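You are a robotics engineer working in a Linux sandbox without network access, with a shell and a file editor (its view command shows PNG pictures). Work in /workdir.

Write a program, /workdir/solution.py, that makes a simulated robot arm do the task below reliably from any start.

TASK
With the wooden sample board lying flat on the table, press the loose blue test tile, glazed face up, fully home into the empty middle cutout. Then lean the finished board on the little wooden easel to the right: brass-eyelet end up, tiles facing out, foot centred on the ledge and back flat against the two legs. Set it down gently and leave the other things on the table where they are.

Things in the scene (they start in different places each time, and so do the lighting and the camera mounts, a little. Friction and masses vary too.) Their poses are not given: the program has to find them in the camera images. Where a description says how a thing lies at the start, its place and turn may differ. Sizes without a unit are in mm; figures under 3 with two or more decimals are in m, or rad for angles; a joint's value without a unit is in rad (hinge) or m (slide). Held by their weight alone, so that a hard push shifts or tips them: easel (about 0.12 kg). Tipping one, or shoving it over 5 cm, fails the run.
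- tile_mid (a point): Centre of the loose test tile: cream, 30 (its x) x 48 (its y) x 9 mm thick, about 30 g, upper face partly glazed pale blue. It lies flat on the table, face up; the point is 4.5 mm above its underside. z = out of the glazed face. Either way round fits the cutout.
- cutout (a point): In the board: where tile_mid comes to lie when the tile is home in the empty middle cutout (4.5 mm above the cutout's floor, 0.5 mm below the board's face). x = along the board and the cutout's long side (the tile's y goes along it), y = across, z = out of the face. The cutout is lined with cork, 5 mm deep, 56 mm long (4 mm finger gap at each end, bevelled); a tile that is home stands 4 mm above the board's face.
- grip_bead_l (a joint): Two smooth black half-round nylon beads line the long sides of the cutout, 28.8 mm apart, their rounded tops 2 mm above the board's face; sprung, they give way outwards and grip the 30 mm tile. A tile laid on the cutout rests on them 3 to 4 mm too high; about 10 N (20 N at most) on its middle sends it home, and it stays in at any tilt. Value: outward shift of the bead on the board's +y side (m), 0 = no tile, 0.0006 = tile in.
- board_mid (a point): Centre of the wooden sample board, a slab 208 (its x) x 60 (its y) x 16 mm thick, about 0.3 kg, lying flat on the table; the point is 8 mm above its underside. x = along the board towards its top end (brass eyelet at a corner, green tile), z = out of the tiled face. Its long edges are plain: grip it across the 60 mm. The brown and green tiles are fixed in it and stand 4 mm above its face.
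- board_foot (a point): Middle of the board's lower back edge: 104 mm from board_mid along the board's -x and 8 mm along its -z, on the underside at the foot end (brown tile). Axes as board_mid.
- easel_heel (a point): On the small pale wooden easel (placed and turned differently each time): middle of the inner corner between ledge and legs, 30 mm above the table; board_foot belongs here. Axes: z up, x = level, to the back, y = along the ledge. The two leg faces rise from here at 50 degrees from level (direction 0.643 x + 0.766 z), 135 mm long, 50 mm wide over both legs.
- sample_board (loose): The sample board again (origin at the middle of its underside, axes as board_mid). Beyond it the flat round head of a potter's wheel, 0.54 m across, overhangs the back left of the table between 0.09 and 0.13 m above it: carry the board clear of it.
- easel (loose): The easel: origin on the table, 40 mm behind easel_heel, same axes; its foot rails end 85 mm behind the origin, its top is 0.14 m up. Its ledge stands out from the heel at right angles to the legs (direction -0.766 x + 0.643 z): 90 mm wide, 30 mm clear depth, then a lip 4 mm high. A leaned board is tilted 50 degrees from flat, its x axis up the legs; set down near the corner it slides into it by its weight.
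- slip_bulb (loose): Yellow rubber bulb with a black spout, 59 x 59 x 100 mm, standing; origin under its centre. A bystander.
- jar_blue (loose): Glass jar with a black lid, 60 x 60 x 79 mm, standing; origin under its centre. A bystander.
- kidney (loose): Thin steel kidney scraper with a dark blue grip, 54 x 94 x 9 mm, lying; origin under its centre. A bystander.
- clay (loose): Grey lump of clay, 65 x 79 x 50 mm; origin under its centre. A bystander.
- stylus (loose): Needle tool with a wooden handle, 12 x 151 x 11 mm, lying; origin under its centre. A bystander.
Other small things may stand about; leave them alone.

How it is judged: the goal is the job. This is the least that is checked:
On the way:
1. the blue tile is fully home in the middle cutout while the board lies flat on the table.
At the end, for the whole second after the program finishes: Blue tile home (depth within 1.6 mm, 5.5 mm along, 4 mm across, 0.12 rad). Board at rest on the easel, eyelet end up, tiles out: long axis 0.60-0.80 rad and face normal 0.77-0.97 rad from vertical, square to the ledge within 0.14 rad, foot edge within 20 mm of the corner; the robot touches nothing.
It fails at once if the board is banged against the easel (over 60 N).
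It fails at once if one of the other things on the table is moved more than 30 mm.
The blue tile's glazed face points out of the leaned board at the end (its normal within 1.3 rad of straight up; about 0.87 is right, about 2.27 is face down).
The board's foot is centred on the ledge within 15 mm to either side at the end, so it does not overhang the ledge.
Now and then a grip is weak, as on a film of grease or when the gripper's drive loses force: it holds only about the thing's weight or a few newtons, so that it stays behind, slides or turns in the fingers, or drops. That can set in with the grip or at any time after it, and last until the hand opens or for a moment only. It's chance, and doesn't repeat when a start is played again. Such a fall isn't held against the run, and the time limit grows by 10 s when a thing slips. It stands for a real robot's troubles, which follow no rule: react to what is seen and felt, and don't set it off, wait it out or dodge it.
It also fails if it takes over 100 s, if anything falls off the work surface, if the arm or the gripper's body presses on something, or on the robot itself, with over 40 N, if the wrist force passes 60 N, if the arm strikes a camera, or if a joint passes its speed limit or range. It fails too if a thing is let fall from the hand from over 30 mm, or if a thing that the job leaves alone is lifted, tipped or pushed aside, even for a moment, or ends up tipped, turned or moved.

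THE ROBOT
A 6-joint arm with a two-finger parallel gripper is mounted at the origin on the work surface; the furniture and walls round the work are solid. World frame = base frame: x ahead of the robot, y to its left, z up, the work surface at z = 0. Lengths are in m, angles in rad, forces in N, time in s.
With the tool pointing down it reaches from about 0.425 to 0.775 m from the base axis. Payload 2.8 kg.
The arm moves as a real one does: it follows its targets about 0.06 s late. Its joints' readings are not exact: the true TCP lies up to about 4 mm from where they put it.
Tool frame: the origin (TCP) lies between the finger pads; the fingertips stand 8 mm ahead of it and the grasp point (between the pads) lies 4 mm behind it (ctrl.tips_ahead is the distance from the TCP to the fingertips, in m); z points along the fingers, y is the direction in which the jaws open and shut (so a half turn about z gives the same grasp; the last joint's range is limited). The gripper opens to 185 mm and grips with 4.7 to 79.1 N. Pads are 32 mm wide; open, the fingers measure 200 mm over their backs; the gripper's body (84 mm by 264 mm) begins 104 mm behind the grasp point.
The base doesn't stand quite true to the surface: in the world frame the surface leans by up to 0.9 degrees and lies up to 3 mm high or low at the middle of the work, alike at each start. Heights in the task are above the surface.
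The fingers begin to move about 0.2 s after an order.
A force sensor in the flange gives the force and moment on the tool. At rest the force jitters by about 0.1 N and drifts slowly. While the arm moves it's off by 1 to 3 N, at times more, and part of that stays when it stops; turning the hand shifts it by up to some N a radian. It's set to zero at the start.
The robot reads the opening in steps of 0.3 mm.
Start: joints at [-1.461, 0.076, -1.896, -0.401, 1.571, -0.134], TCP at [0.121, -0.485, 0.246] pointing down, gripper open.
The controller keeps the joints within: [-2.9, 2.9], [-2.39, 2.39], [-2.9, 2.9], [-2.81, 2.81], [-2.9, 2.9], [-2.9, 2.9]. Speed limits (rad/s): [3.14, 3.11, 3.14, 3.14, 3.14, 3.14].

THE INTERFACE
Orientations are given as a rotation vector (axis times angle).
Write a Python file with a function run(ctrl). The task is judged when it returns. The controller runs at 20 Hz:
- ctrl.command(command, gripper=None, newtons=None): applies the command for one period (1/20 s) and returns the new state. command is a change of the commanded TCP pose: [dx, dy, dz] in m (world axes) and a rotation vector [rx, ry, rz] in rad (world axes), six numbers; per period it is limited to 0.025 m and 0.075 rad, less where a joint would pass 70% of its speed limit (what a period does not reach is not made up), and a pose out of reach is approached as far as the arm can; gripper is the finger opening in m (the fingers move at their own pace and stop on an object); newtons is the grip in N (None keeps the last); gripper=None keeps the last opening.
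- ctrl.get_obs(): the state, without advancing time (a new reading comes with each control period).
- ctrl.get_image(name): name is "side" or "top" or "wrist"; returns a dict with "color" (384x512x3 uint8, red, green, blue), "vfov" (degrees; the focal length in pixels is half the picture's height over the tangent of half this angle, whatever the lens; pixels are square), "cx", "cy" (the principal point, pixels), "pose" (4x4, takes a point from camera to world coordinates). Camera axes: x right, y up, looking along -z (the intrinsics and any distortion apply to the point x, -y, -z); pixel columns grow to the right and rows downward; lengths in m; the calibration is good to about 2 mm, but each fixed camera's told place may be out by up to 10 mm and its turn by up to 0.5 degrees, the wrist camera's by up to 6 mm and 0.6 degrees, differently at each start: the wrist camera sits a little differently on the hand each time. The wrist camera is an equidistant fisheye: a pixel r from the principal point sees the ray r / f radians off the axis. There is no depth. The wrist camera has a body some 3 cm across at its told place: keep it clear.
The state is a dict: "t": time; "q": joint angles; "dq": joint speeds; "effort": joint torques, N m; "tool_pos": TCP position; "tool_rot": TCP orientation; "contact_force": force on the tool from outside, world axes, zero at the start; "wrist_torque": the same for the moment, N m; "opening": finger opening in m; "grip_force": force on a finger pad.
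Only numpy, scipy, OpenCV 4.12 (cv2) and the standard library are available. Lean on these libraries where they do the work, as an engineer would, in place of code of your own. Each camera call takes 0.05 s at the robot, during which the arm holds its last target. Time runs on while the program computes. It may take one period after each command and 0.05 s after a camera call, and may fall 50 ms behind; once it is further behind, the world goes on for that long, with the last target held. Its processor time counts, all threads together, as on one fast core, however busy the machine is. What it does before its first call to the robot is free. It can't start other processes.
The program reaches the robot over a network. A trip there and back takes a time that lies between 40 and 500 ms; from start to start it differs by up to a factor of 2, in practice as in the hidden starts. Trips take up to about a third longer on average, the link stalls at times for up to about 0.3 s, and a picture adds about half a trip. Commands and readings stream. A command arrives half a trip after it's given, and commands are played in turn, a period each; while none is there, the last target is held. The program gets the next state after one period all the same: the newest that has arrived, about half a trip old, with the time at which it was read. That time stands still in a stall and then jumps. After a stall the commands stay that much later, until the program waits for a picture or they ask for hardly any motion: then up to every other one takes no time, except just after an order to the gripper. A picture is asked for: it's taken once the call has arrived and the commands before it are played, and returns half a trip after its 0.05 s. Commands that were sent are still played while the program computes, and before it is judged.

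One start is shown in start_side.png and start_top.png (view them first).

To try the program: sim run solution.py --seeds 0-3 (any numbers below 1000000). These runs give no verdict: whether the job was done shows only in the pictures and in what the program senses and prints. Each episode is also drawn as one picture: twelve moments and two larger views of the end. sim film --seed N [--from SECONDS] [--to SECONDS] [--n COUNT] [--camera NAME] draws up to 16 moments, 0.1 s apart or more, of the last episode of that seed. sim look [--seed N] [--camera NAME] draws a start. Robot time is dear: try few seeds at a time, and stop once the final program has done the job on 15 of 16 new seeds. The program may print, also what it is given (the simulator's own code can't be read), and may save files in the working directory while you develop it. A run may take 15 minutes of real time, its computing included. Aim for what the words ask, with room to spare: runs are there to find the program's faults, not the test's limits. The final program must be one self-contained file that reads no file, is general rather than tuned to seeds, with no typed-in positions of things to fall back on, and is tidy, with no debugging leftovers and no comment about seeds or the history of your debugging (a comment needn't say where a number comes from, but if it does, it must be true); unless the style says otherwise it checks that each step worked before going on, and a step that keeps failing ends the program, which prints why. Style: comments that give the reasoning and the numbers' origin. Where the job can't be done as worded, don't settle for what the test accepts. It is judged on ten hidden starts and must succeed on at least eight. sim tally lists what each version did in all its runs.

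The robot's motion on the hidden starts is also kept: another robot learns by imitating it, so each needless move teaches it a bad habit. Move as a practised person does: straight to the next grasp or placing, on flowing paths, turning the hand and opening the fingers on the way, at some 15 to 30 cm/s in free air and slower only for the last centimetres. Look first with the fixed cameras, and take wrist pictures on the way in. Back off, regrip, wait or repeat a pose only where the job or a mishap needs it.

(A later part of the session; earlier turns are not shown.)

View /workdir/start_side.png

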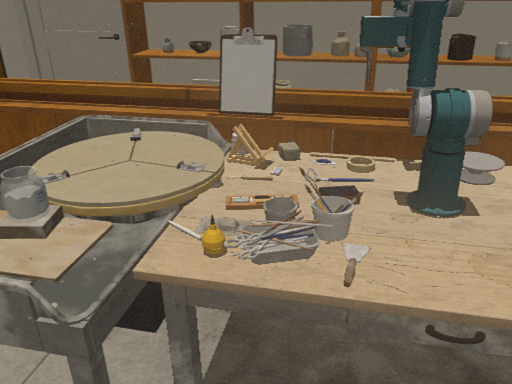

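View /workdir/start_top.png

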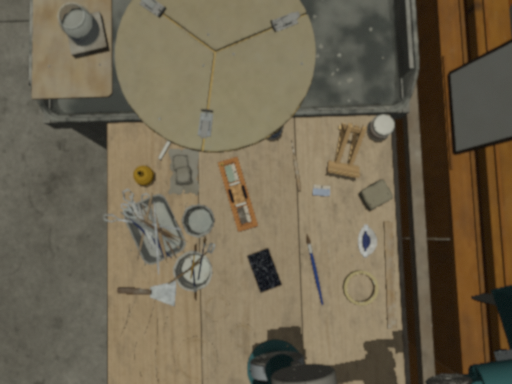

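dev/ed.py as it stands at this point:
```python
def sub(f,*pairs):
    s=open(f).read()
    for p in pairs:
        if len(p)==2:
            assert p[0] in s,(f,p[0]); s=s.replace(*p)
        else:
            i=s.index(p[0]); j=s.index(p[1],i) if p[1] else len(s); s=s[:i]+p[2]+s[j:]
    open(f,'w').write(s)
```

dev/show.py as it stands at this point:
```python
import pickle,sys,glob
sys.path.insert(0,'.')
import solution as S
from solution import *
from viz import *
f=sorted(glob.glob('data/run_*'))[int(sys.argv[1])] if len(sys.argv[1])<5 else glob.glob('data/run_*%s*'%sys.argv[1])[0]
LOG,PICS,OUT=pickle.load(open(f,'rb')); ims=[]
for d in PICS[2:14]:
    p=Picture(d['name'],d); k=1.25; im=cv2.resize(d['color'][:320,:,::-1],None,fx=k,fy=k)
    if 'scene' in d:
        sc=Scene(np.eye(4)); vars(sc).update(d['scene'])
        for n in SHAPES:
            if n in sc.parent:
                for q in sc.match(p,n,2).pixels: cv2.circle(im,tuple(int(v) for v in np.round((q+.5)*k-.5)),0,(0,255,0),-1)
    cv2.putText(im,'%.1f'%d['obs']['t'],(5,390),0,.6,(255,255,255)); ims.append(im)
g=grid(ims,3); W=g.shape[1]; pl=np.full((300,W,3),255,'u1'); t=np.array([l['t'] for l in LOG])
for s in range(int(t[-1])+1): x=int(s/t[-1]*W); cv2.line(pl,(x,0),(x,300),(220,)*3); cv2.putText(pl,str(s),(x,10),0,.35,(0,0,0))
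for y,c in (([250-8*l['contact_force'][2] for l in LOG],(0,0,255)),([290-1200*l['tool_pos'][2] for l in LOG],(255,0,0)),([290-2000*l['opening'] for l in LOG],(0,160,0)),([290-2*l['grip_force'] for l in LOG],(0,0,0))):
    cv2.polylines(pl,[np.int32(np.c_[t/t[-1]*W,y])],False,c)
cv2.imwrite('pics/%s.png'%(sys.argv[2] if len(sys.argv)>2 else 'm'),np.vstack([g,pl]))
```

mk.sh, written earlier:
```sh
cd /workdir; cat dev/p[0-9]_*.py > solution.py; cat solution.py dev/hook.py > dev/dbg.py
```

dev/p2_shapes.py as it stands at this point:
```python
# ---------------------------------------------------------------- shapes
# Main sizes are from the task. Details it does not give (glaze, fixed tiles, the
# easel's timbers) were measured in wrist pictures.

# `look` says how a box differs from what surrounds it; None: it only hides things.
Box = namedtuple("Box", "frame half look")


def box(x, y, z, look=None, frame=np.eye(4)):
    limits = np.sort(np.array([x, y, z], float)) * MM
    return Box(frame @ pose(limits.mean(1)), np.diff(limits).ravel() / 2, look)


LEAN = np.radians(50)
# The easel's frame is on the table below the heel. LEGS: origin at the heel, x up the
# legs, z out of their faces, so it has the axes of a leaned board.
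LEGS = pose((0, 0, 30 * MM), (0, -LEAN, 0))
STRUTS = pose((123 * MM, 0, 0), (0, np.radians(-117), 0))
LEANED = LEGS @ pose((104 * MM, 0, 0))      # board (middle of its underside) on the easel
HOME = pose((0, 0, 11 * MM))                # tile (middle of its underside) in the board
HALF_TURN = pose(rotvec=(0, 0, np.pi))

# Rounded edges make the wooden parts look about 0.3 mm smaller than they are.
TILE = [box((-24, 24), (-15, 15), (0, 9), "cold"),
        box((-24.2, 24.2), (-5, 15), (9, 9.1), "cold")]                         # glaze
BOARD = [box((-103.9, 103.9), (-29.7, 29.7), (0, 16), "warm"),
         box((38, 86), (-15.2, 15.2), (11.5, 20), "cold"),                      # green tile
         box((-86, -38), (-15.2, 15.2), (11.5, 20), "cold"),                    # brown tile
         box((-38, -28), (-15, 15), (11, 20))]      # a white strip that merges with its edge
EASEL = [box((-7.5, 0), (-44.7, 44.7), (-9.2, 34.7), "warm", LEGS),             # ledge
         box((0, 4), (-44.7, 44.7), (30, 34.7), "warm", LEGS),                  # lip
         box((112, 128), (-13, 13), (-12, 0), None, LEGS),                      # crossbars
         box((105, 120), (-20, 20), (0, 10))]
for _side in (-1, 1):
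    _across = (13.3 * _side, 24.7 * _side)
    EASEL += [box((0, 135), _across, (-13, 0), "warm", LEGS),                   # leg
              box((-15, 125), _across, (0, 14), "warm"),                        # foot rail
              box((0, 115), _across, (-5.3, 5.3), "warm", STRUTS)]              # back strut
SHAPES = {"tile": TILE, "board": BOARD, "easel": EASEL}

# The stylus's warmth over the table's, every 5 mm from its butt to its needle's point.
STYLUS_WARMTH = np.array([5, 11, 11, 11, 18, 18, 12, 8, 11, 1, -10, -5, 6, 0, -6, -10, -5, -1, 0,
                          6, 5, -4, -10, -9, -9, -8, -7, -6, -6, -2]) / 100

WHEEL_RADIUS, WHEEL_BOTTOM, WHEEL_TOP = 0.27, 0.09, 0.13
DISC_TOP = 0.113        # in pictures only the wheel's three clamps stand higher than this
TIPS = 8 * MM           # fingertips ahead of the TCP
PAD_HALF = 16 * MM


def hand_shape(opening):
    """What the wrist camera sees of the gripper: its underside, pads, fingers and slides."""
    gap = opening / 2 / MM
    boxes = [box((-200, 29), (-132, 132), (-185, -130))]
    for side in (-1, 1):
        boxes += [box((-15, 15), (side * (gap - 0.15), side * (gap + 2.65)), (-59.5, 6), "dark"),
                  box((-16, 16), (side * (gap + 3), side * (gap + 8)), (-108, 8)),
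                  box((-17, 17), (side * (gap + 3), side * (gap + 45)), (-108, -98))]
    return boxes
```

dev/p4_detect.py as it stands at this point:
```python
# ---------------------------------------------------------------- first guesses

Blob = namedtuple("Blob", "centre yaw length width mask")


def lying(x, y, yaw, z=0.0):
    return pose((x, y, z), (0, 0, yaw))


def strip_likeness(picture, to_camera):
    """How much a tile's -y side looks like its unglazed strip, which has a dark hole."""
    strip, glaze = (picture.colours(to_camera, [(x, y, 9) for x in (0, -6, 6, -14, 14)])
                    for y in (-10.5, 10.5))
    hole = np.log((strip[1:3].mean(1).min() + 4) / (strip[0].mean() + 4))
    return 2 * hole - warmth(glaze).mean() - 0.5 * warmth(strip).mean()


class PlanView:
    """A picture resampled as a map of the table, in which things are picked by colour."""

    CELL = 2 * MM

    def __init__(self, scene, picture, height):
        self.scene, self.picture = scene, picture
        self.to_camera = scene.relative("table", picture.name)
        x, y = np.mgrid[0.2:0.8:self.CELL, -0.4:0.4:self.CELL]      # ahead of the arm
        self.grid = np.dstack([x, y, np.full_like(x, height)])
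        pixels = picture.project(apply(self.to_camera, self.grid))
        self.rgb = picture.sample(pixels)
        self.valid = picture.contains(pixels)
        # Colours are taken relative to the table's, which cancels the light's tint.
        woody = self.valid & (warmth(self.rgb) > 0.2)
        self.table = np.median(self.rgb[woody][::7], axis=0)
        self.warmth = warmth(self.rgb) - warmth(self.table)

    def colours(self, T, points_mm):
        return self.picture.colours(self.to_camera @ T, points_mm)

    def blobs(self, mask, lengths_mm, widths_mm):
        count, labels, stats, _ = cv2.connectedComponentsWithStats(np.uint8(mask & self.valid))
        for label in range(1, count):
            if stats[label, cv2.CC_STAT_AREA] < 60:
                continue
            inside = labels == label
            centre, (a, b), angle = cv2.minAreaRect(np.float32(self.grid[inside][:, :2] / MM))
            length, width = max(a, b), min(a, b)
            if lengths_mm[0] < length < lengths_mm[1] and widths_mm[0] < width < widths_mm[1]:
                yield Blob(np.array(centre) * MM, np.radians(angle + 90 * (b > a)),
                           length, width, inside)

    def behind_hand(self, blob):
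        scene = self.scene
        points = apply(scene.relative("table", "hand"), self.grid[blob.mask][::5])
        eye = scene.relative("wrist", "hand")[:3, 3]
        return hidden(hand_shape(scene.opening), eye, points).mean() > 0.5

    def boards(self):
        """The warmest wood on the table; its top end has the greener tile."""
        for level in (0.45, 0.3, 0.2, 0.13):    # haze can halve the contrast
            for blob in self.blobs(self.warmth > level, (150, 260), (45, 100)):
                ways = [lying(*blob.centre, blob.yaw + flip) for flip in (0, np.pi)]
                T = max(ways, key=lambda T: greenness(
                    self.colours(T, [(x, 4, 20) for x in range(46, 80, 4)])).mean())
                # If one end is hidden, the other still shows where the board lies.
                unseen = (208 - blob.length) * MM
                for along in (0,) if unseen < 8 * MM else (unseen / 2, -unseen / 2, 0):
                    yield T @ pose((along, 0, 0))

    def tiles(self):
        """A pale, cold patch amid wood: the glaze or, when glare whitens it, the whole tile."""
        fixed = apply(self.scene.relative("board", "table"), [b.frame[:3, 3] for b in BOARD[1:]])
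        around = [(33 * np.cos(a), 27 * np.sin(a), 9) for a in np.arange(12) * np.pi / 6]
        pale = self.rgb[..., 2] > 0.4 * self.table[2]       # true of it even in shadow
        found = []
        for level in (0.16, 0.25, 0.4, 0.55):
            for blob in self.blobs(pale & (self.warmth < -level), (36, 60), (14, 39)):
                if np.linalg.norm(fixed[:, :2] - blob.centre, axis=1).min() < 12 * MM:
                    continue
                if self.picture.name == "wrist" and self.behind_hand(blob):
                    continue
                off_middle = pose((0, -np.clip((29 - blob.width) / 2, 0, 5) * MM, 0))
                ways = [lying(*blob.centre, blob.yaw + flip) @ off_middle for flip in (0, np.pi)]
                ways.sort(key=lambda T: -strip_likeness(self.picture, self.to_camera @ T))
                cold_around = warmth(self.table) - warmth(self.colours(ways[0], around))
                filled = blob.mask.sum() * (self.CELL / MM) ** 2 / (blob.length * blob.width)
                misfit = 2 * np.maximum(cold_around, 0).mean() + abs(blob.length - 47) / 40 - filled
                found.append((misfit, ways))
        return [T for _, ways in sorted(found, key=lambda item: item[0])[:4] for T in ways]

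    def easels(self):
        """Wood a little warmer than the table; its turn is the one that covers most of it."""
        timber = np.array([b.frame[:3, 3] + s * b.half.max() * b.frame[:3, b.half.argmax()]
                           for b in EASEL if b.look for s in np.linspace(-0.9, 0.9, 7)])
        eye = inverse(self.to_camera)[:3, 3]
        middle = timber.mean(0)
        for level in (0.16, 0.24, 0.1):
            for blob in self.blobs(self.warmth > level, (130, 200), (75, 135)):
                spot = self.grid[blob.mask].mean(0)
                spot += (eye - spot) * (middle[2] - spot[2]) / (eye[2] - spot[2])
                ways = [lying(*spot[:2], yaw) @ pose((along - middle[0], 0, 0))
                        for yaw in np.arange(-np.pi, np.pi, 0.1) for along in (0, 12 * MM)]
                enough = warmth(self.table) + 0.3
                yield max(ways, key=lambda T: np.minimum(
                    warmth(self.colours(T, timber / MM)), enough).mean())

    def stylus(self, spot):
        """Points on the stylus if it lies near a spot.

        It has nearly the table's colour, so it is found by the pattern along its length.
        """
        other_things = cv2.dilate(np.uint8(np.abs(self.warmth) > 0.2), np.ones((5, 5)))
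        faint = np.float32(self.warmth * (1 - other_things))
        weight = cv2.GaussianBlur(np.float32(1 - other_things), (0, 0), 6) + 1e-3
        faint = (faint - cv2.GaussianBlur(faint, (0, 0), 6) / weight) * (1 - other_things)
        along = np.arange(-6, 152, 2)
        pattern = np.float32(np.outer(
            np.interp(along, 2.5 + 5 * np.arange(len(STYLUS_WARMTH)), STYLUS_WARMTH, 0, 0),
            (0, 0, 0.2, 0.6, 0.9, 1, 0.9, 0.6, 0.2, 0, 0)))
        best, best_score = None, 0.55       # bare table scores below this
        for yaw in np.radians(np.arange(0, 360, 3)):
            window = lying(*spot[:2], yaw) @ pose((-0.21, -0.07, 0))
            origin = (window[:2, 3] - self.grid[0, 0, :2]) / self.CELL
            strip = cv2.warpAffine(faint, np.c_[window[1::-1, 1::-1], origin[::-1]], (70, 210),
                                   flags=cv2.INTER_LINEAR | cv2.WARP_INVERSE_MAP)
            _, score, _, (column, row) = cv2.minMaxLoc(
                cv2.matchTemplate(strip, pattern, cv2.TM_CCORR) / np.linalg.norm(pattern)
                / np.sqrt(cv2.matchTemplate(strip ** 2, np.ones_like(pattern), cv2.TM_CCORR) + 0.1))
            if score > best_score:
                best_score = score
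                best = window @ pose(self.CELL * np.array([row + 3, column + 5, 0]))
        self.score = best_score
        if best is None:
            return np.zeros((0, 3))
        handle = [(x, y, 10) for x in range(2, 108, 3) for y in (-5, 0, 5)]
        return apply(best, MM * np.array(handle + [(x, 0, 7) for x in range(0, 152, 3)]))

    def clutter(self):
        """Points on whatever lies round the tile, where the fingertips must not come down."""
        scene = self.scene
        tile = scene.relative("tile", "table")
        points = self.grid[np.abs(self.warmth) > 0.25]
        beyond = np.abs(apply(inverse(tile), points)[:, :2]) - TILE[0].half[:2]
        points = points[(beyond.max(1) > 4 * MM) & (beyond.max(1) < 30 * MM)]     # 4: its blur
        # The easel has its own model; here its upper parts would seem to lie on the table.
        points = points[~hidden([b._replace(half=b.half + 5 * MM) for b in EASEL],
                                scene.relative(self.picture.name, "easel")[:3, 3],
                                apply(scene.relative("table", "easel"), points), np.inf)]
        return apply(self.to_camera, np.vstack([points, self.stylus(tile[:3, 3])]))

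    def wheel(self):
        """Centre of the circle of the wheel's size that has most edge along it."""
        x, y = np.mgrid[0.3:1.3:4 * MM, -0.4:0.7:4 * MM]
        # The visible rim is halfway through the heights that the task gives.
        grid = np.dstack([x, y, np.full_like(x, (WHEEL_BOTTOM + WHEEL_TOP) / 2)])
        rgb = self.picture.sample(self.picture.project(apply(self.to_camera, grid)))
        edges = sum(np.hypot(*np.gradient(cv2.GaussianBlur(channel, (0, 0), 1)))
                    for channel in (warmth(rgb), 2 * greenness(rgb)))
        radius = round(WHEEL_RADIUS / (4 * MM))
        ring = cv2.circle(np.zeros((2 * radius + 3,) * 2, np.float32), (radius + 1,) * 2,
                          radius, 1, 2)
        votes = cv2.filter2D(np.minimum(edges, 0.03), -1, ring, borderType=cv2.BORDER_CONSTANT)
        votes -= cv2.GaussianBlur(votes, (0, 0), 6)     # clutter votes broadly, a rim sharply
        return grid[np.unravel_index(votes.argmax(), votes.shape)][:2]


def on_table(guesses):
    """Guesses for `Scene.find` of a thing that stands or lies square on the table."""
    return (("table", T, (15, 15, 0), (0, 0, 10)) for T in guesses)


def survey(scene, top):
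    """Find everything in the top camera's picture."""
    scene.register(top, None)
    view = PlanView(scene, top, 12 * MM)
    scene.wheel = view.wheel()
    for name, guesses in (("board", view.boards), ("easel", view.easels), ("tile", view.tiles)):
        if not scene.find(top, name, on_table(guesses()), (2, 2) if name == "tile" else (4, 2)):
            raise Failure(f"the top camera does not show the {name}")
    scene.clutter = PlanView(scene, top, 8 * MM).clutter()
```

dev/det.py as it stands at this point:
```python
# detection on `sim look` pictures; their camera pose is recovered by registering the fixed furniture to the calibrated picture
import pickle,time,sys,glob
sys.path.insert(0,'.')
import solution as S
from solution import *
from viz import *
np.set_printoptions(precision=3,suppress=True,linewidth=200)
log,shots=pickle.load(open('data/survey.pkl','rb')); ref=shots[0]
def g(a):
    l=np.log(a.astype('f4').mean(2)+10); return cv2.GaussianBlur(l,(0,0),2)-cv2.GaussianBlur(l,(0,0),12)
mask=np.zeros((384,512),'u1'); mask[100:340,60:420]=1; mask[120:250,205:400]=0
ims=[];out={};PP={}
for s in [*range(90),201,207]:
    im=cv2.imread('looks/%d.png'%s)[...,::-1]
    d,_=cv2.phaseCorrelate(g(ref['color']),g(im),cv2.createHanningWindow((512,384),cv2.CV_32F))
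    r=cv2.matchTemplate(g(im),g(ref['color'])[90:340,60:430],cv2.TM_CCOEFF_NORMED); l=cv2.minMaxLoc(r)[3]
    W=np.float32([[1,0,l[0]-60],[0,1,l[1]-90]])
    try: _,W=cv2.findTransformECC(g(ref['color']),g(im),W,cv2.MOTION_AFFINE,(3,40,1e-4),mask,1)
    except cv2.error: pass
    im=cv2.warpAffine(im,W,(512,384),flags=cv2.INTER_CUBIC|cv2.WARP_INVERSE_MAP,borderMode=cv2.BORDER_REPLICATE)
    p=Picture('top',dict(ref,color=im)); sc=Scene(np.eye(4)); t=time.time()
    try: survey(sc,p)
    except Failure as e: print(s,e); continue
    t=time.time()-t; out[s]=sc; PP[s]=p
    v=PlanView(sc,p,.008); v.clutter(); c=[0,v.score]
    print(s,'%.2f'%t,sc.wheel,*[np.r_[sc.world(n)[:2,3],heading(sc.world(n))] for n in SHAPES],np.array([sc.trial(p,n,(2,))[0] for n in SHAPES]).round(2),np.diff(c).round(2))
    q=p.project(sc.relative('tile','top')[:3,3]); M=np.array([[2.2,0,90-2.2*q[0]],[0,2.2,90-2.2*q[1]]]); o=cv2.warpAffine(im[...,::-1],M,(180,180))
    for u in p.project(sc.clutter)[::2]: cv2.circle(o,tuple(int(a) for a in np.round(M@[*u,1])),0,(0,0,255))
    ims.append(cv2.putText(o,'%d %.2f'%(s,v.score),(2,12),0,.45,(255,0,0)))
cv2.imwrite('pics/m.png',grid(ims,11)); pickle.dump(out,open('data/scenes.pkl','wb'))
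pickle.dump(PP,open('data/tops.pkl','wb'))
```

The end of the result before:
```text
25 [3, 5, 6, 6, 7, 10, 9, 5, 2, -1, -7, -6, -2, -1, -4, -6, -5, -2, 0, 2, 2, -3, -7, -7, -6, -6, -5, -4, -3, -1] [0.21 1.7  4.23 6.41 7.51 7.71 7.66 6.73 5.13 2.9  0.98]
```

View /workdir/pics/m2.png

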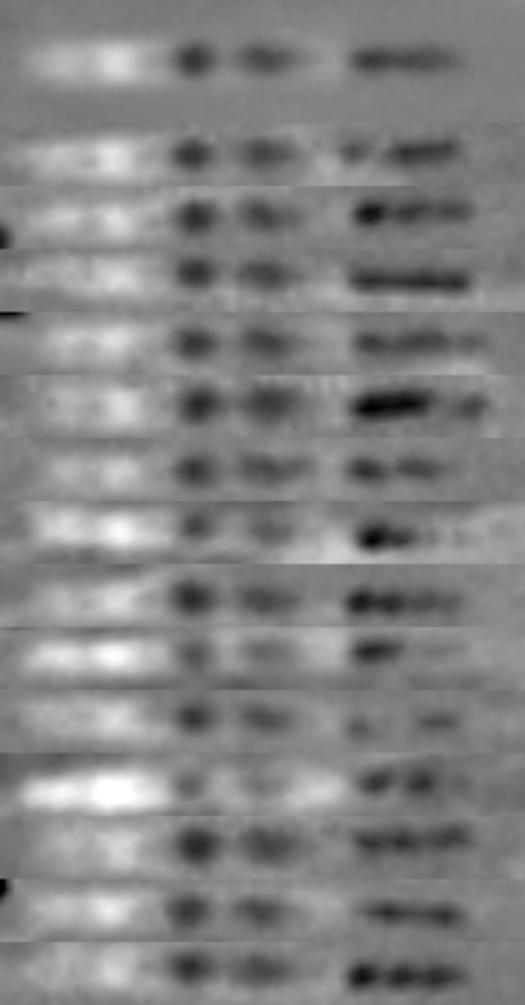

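```bash
cd /workdir; python3 - <<'E'
import sys; sys.path.insert(0,'dev')
from ed import sub
sub('dev/p2_shapes.py',("# The stylus's warmth","\nWHEEL_RADIUS",'''# The stylus's warmth over the table's in top pictures, every 5 mm from its butt to its point.
STYLUS_WARMTH = np.array([3, 5, 6, 6, 7, 10, 9, 5, 2, -1, -7, -6, -2, -1, -4, -6, -5, -2, 0, 2, 2,
                          -3, -7, -7, -6, -6, -5, -4, -3, -1]) / 100
'''))
sub('dev/p4_detect.py',("        other_things = cv2.dilate","        self.score",'''        def changes(image):
            # Changes along the length only: the table's grain runs in long, even streaks.
            return image - cv2.GaussianBlur(image, (1, 21), 0, sigmaY=4)

        other_things = cv2.dilate(np.uint8(np.abs(self.warmth + 0.03) > 0.23), np.ones((5, 5)))
        plain = np.float32(1 - other_things)
        backdrop = (cv2.GaussianBlur(self.warmth * plain, (0, 0), 6)
                    / (cv2.GaussianBlur(plain, (0, 0), 6) + 1e-3))
        faint = (self.warmth - backdrop) * plain
        along = np.interp(np.arange(-6, 152, 2), np.arange(2.5, 150, 5), STYLUS_WARMTH, 0, 0)
        across = np.exp(-(np.arange(-10, 11, 2) / 6) ** 2)
        pattern = changes(np.float32(np.outer(along, across)))
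        best, best_score = None, 0.3
        for yaw in np.radians(np.arange(0, 360, 2)):
            window = lying(*spot[:2], yaw) @ pose((-0.21, -0.07, 0))
            origin = (window[:2, 3] - self.grid[0, 0, :2]) / self.CELL
            strip = cv2.warpAffine(faint, np.c_[window[1::-1, 1::-1], origin[::-1]], (70, 210),
                                   flags=cv2.INTER_LINEAR | cv2.WARP_INVERSE_MAP)
            scores = cv2.matchTemplate(changes(strip), pattern, cv2.TM_CCOEFF_NORMED)
            _, score, _, (column, row) = cv2.minMaxLoc(scores)
            if score > best_score:
                best_score = score
                best = window @ pose(self.CELL * np.array([row + 3, column + 5, 0]))
'''))
E
sh dev/mk.sh; python3 dev/det.py > data/det.txt; grep -c show data/det.txt; tail -2 data/det.txt; awk '{print $NF}' data/det.txt | sort | tr -d '[]' | tr '\n' ' '
```

View /workdir/pics/m.png

```text
0
201 0.13 [0.876 0.132] [ 0.607 -0.11   3.126] [0.511 0.075 0.046] [ 0.467 -0.167 -0.309] [0.92 0.96 0.96] [0.82]
207 0.13 [0.88  0.144] [ 0.409 -0.11   0.205] [0.497 0.096 0.045] [ 0.54  -0.181 -0.361] [1.   0.96 0.9 ] [0.73]
0.51 0.51 0.51 0.52 0.52 0.52 0.52 0.53 0.53 0.53 0.53 0.53 0.54 0.54 0.54 0.54 0.54 0.54 0.55 0.55 0.55 0.55 0.56 0.57 0.57 0.57 0.58 0.58 0.58 0.58 0.58 0.59 0.59 0.5 0.62 0.62 0.63 0.64 0.65 0.68 0.6 0.6 0.72 0.72 0.73 0.73 0.73 0.73 0.73 0.74 0.74 0.74 0.74 0.75 0.75 0.75 0.75 0.76 0.76 0.76 0.76 0.77 0.77 0.77 0.77 0.77 0.77 0.77 0.77 0.77 0.78 0.78 0.78 0.79 0.79 0.7 0.7 0.7 0.7 0.81 0.81 0.82 0.82 0.82 0.83 0.83 0.84 0.84 0.8 0.8 0.8 0.8
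```

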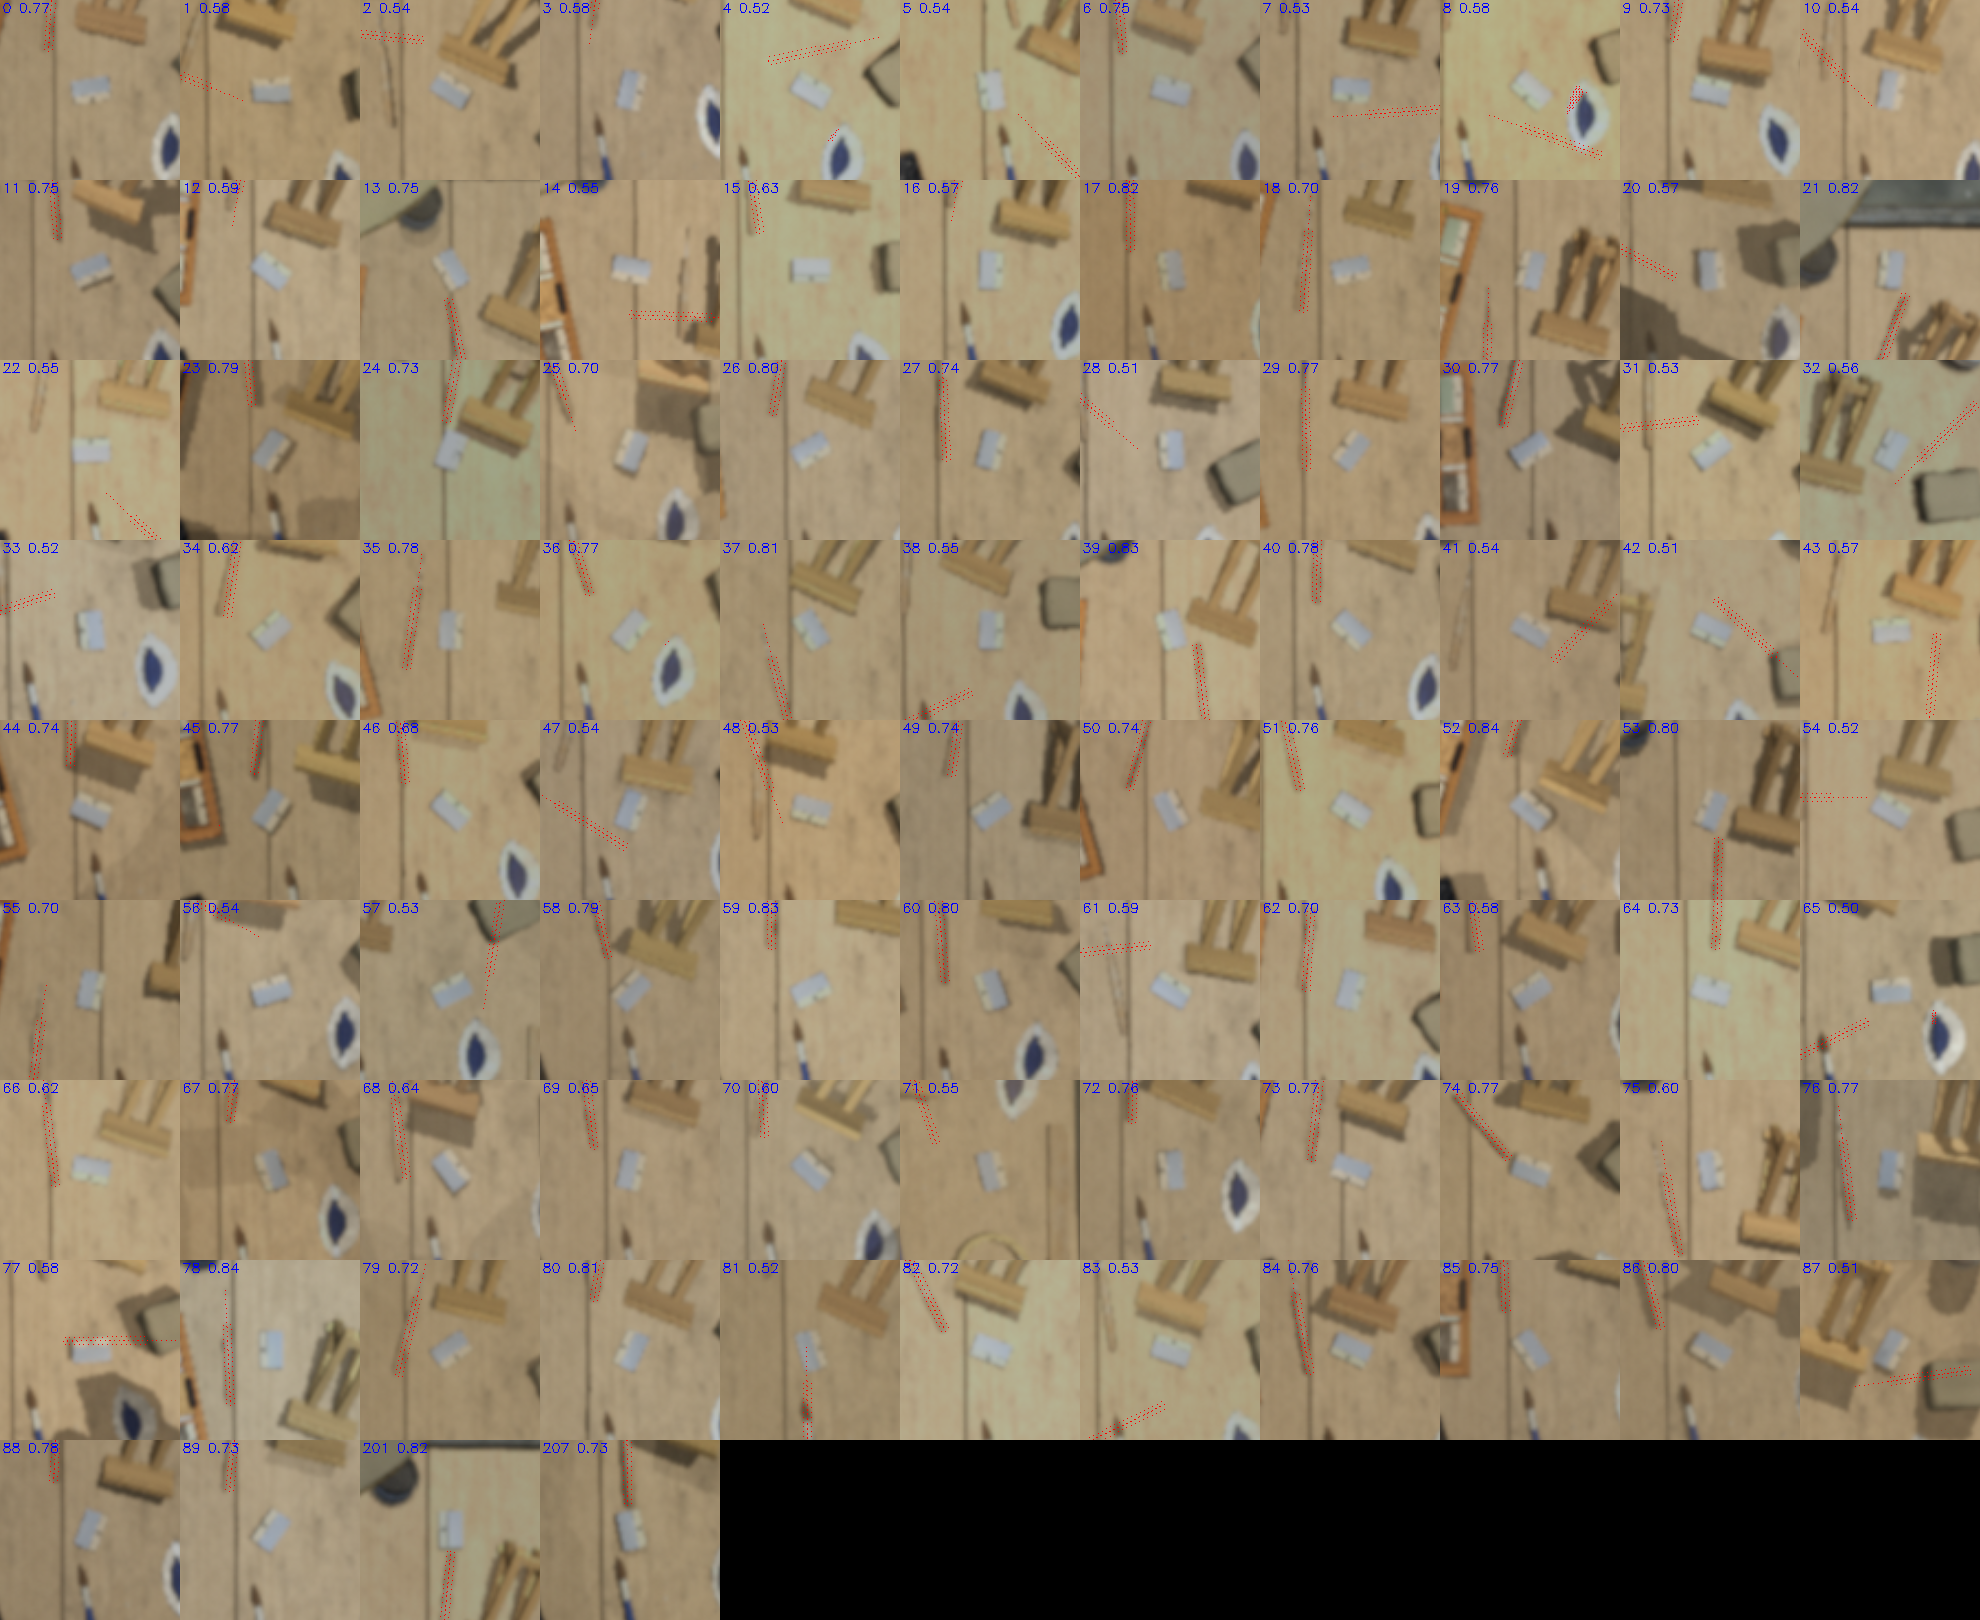

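```bash
cd /workdir; python3 - <<'E'
import sys; sys.path.insert(0,'dev')
from ed import sub
sub('dev/p4_detect.py',("None, 0.3\n","None, 0.61       # grain and shadows score up to 0.59\n"),("        self.score = best_score\n",""))
sub('dev/det.py',("v.clutter(); c=[0,v.score]","v.score=0; c=[0,0]"))
E
sh dev/mk.sh; python3 dev/det.py > data/det.txt; grep -c show data/det.txt; python3 dev/plan.py > data/plan.txt; grep -vE 'w30 p-?0 a-?0 ' data/plan.txt | cut -c1-32 | paste - - - -; grep '\*\*' data/plan.txt; for s in 201 207 53; do sim run dev/dbg.py --seeds $s | grep -vE 'track (easel|board) True|printed'; done; python3 dev/show.py -3
```

View /workdir/pics/m.png

```text
0
0.0005157388304093402	-2.5719547318202225	2 w48 p-0 a-0 room 8 6 [-2.1  -1	9 w48 p-0 a-0 room 12 6 [-2.38 -
13 w30 p15 a2 room 11 18 [-1.6  	19 w48 p-0 a6 room 12 6 [-2.09 -	21 w48 p8 a16 room 12 23 [-1.55 	32 w48 p-0 a-0 room 13 6 [-1.95 
39 w48 p15 a19 room 8 16 [-1.9  	41 w48 p-0 a-0 room 11 6 [-2.05 	50 w48 p-0 a-0 room 10 6 [-2.22 	52 w48 p-0 a-0 room 15 6 [-2.51 
53 w48 p8 a-2 room 9 6 [-1.89 -1	54 w48 p-0 a6 room 11 6 [-2.14 -	61 w48 p-0 a-0 room 12 6 [-2.16 	66 w30 p-0 a12 room 7 51 [-2.23 
75 w48 p-0 a-0 room 9 16 [-2.07 	76 w30 p-0 a12 room 13 51 [-2.12	78 w48 p-0 a-0 room 23 6 [-2.03 	83 w48 p-0 a-0 room 17 6 [-2.31 
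84 w48 p-0 a-0 room 18 6 [-2.29 	87 w48 p-0 a-0 room 11 6 [-1.97 	201 w30 p-0 a-12 room 7 44 [-1.7	
seed 201: ran (33.22 s, 0.75 s of it while the program computed)
  peaks (forces smoothed over 0.04 s; joint_speed as a share of its limit): {'wrist_N': 25.03, 'joint_speed': 0.48}
      0.9 /workdir/data/run_1799220460815436.pkl
      4.9   track board False [0.53, 0.53] False
      4.9   find tile True [0.79, 0.64, 0.79, 0.64, 0.78] [ 599.2 -106.8    0.    -0.    -0.  -178.4]
      7.2   track easel False [0.32, 0.37] False
      7.2   find easel False [] [ 461.1 -167.8   -0.     0.     0.   -15.9]
      8.7 pick_tile (0.03, array([ 0.1,  0.2, -0.6,  0. ,  0.1, -0. ])) lag 10 tilez -4.0 cam [ 1.9  0.3  2.5 -0.5  2.   9.5]
     12.4   release dFz 1.0
     12.4 lay True tile in hand [-13.6  -1.6  26.9] dFz 1.0
     19.1   push True 4.7s sank 6.1 dFz 22.5
     19.5 press True tile [-0.  -0.1 13.8] yaw 0.004 tips [ 2.4 -0.6 20.8]
     23.0 pick_board [   6.1   -0.    13.8 -177.8   -0.    28.2]
     26.7   find board True [1.0] [  7.2  -0.1  14.6 177.3   0.2 -29.6]
     29.8   push True 1.9s sank 4.0 dFz 3.0
     30.5   release dFz 5.7
     31.8   find board True [1.0] [ 526.3 -187.   109.7   -7.5  -50.1  -14.7]
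     31.8 leans True [ 0.2 -0.7 -0.1 -0.3 -0.5  0.4]
    Done: the tile is home and the board leans on the easel.
seed 201 drawn, picture: /workdir/pics/film_41_201.png
1 run
seed 207: ran (29.78 s, 0.33 s of it while the program computed)
  peaks (forces smoothed over 0.04 s; joint_speed as a share of its limit): {'wrist_N': 25.7, 'joint_speed': 0.49}
      0.8 /workdir/data/run_1799220504341789.pkl
      3.7   find tile True [0.86] [ 402.5 -116.1   -0.     0.    -0.    11.7]
      7.0 pick_tile (0.03, array([-0.2,  0.2, -0.3,  0. ,  0.1,  0. ])) lag 9 tilez -2.8 cam [ 3.7 -4.3 -1.3 -1.5 -3.8  4.4]
      9.2   track easel False [0.2, 0.18] False
      9.2   track tile True [0.74] False
     10.7   release dFz 0.5
     10.7 lay True tile in hand [ 3.7  0.4 24.8] dFz 0.7
     16.7   push True 4.2s sank 6.5 dFz 22.6
     17.2 press True tile [ 1.1  0.2 14.2] yaw -0.006 tips [ 1.8 -0.6 20.4]
     20.5 pick_board [   6.1   -0.    13.8 -177.8   -0.    28.2]
     23.5   find board True [1.0] [  7.2  -0.1  14.8 177.4   0.3 -30.2]
     26.4   push True 1.7s sank 3.6 dFz 3.1
     27.1   release dFz 6.8
     28.3   find board True [0.99] [ 597.6 -212.1  110.1   -9.4  -49.3  -19. ]
     28.3 leans True [ 0.5 -0.6  0.  -0.4  0.1  0.3]
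    Done: the tile is home and the board leans on the easel.
seed 207 drawn, picture: /workdir/pics/film_42_207.png
1 run
seed 53: ran (35.42 s, 0.47 s of it while the program computed)
  peaks (forces smoothed over 0.04 s; joint_speed as a share of its limit): {'wrist_N': 25.99, 'joint_speed': 0.51}
      1.1 /workdir/data/run_1799220549772950.pkl
      4.7   find tile True [0.84] [ 566.1 -121.5   -0.     0.    -0.   157.4]
      8.5 pick_tile (0.03, array([ 0.1,  0.7, -0.3, -0. ,  0.1,  0. ])) lag 11 tilez -2.9 cam [ 1.  -1.4  2.3 -3.1 -4.3  2.1]
     10.9   track easel False [0.03, 0.03] False
     12.5   release dFz 4.8
     12.5 lay True tile in hand [-4.9 -0.5 28.1] dFz 4.8
     20.1   push True 4.9s sank 6.5 dFz 22.6
     20.6 press True tile [-0.8 -0.  13.7] yaw 0.002 tips [ 2.  -0.9 20.8]
     24.2 pick_board [   6.1   -0.    13.8 -177.8   -0.    28.2]
     28.2   find board True [1.0] [   6.9   -0.1   14.5 -177.6   -0.    29.2]
     31.8   push True 2.4s sank 7.4 dFz 3.1
     32.5   release dFz 8.3
     33.9   find board True [1.0] [ 620.6 -212.6  109.6   -6.1  -49.7  -12.4]
     33.9 leans True [ 0.1 -0.7 -0.1 -0.3 -0.   0.1]
    Done: the tile is home and the board leans on the easel.
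seed 53 drawn, picture: /workdir/pics/film_43_53.png
1 run
```

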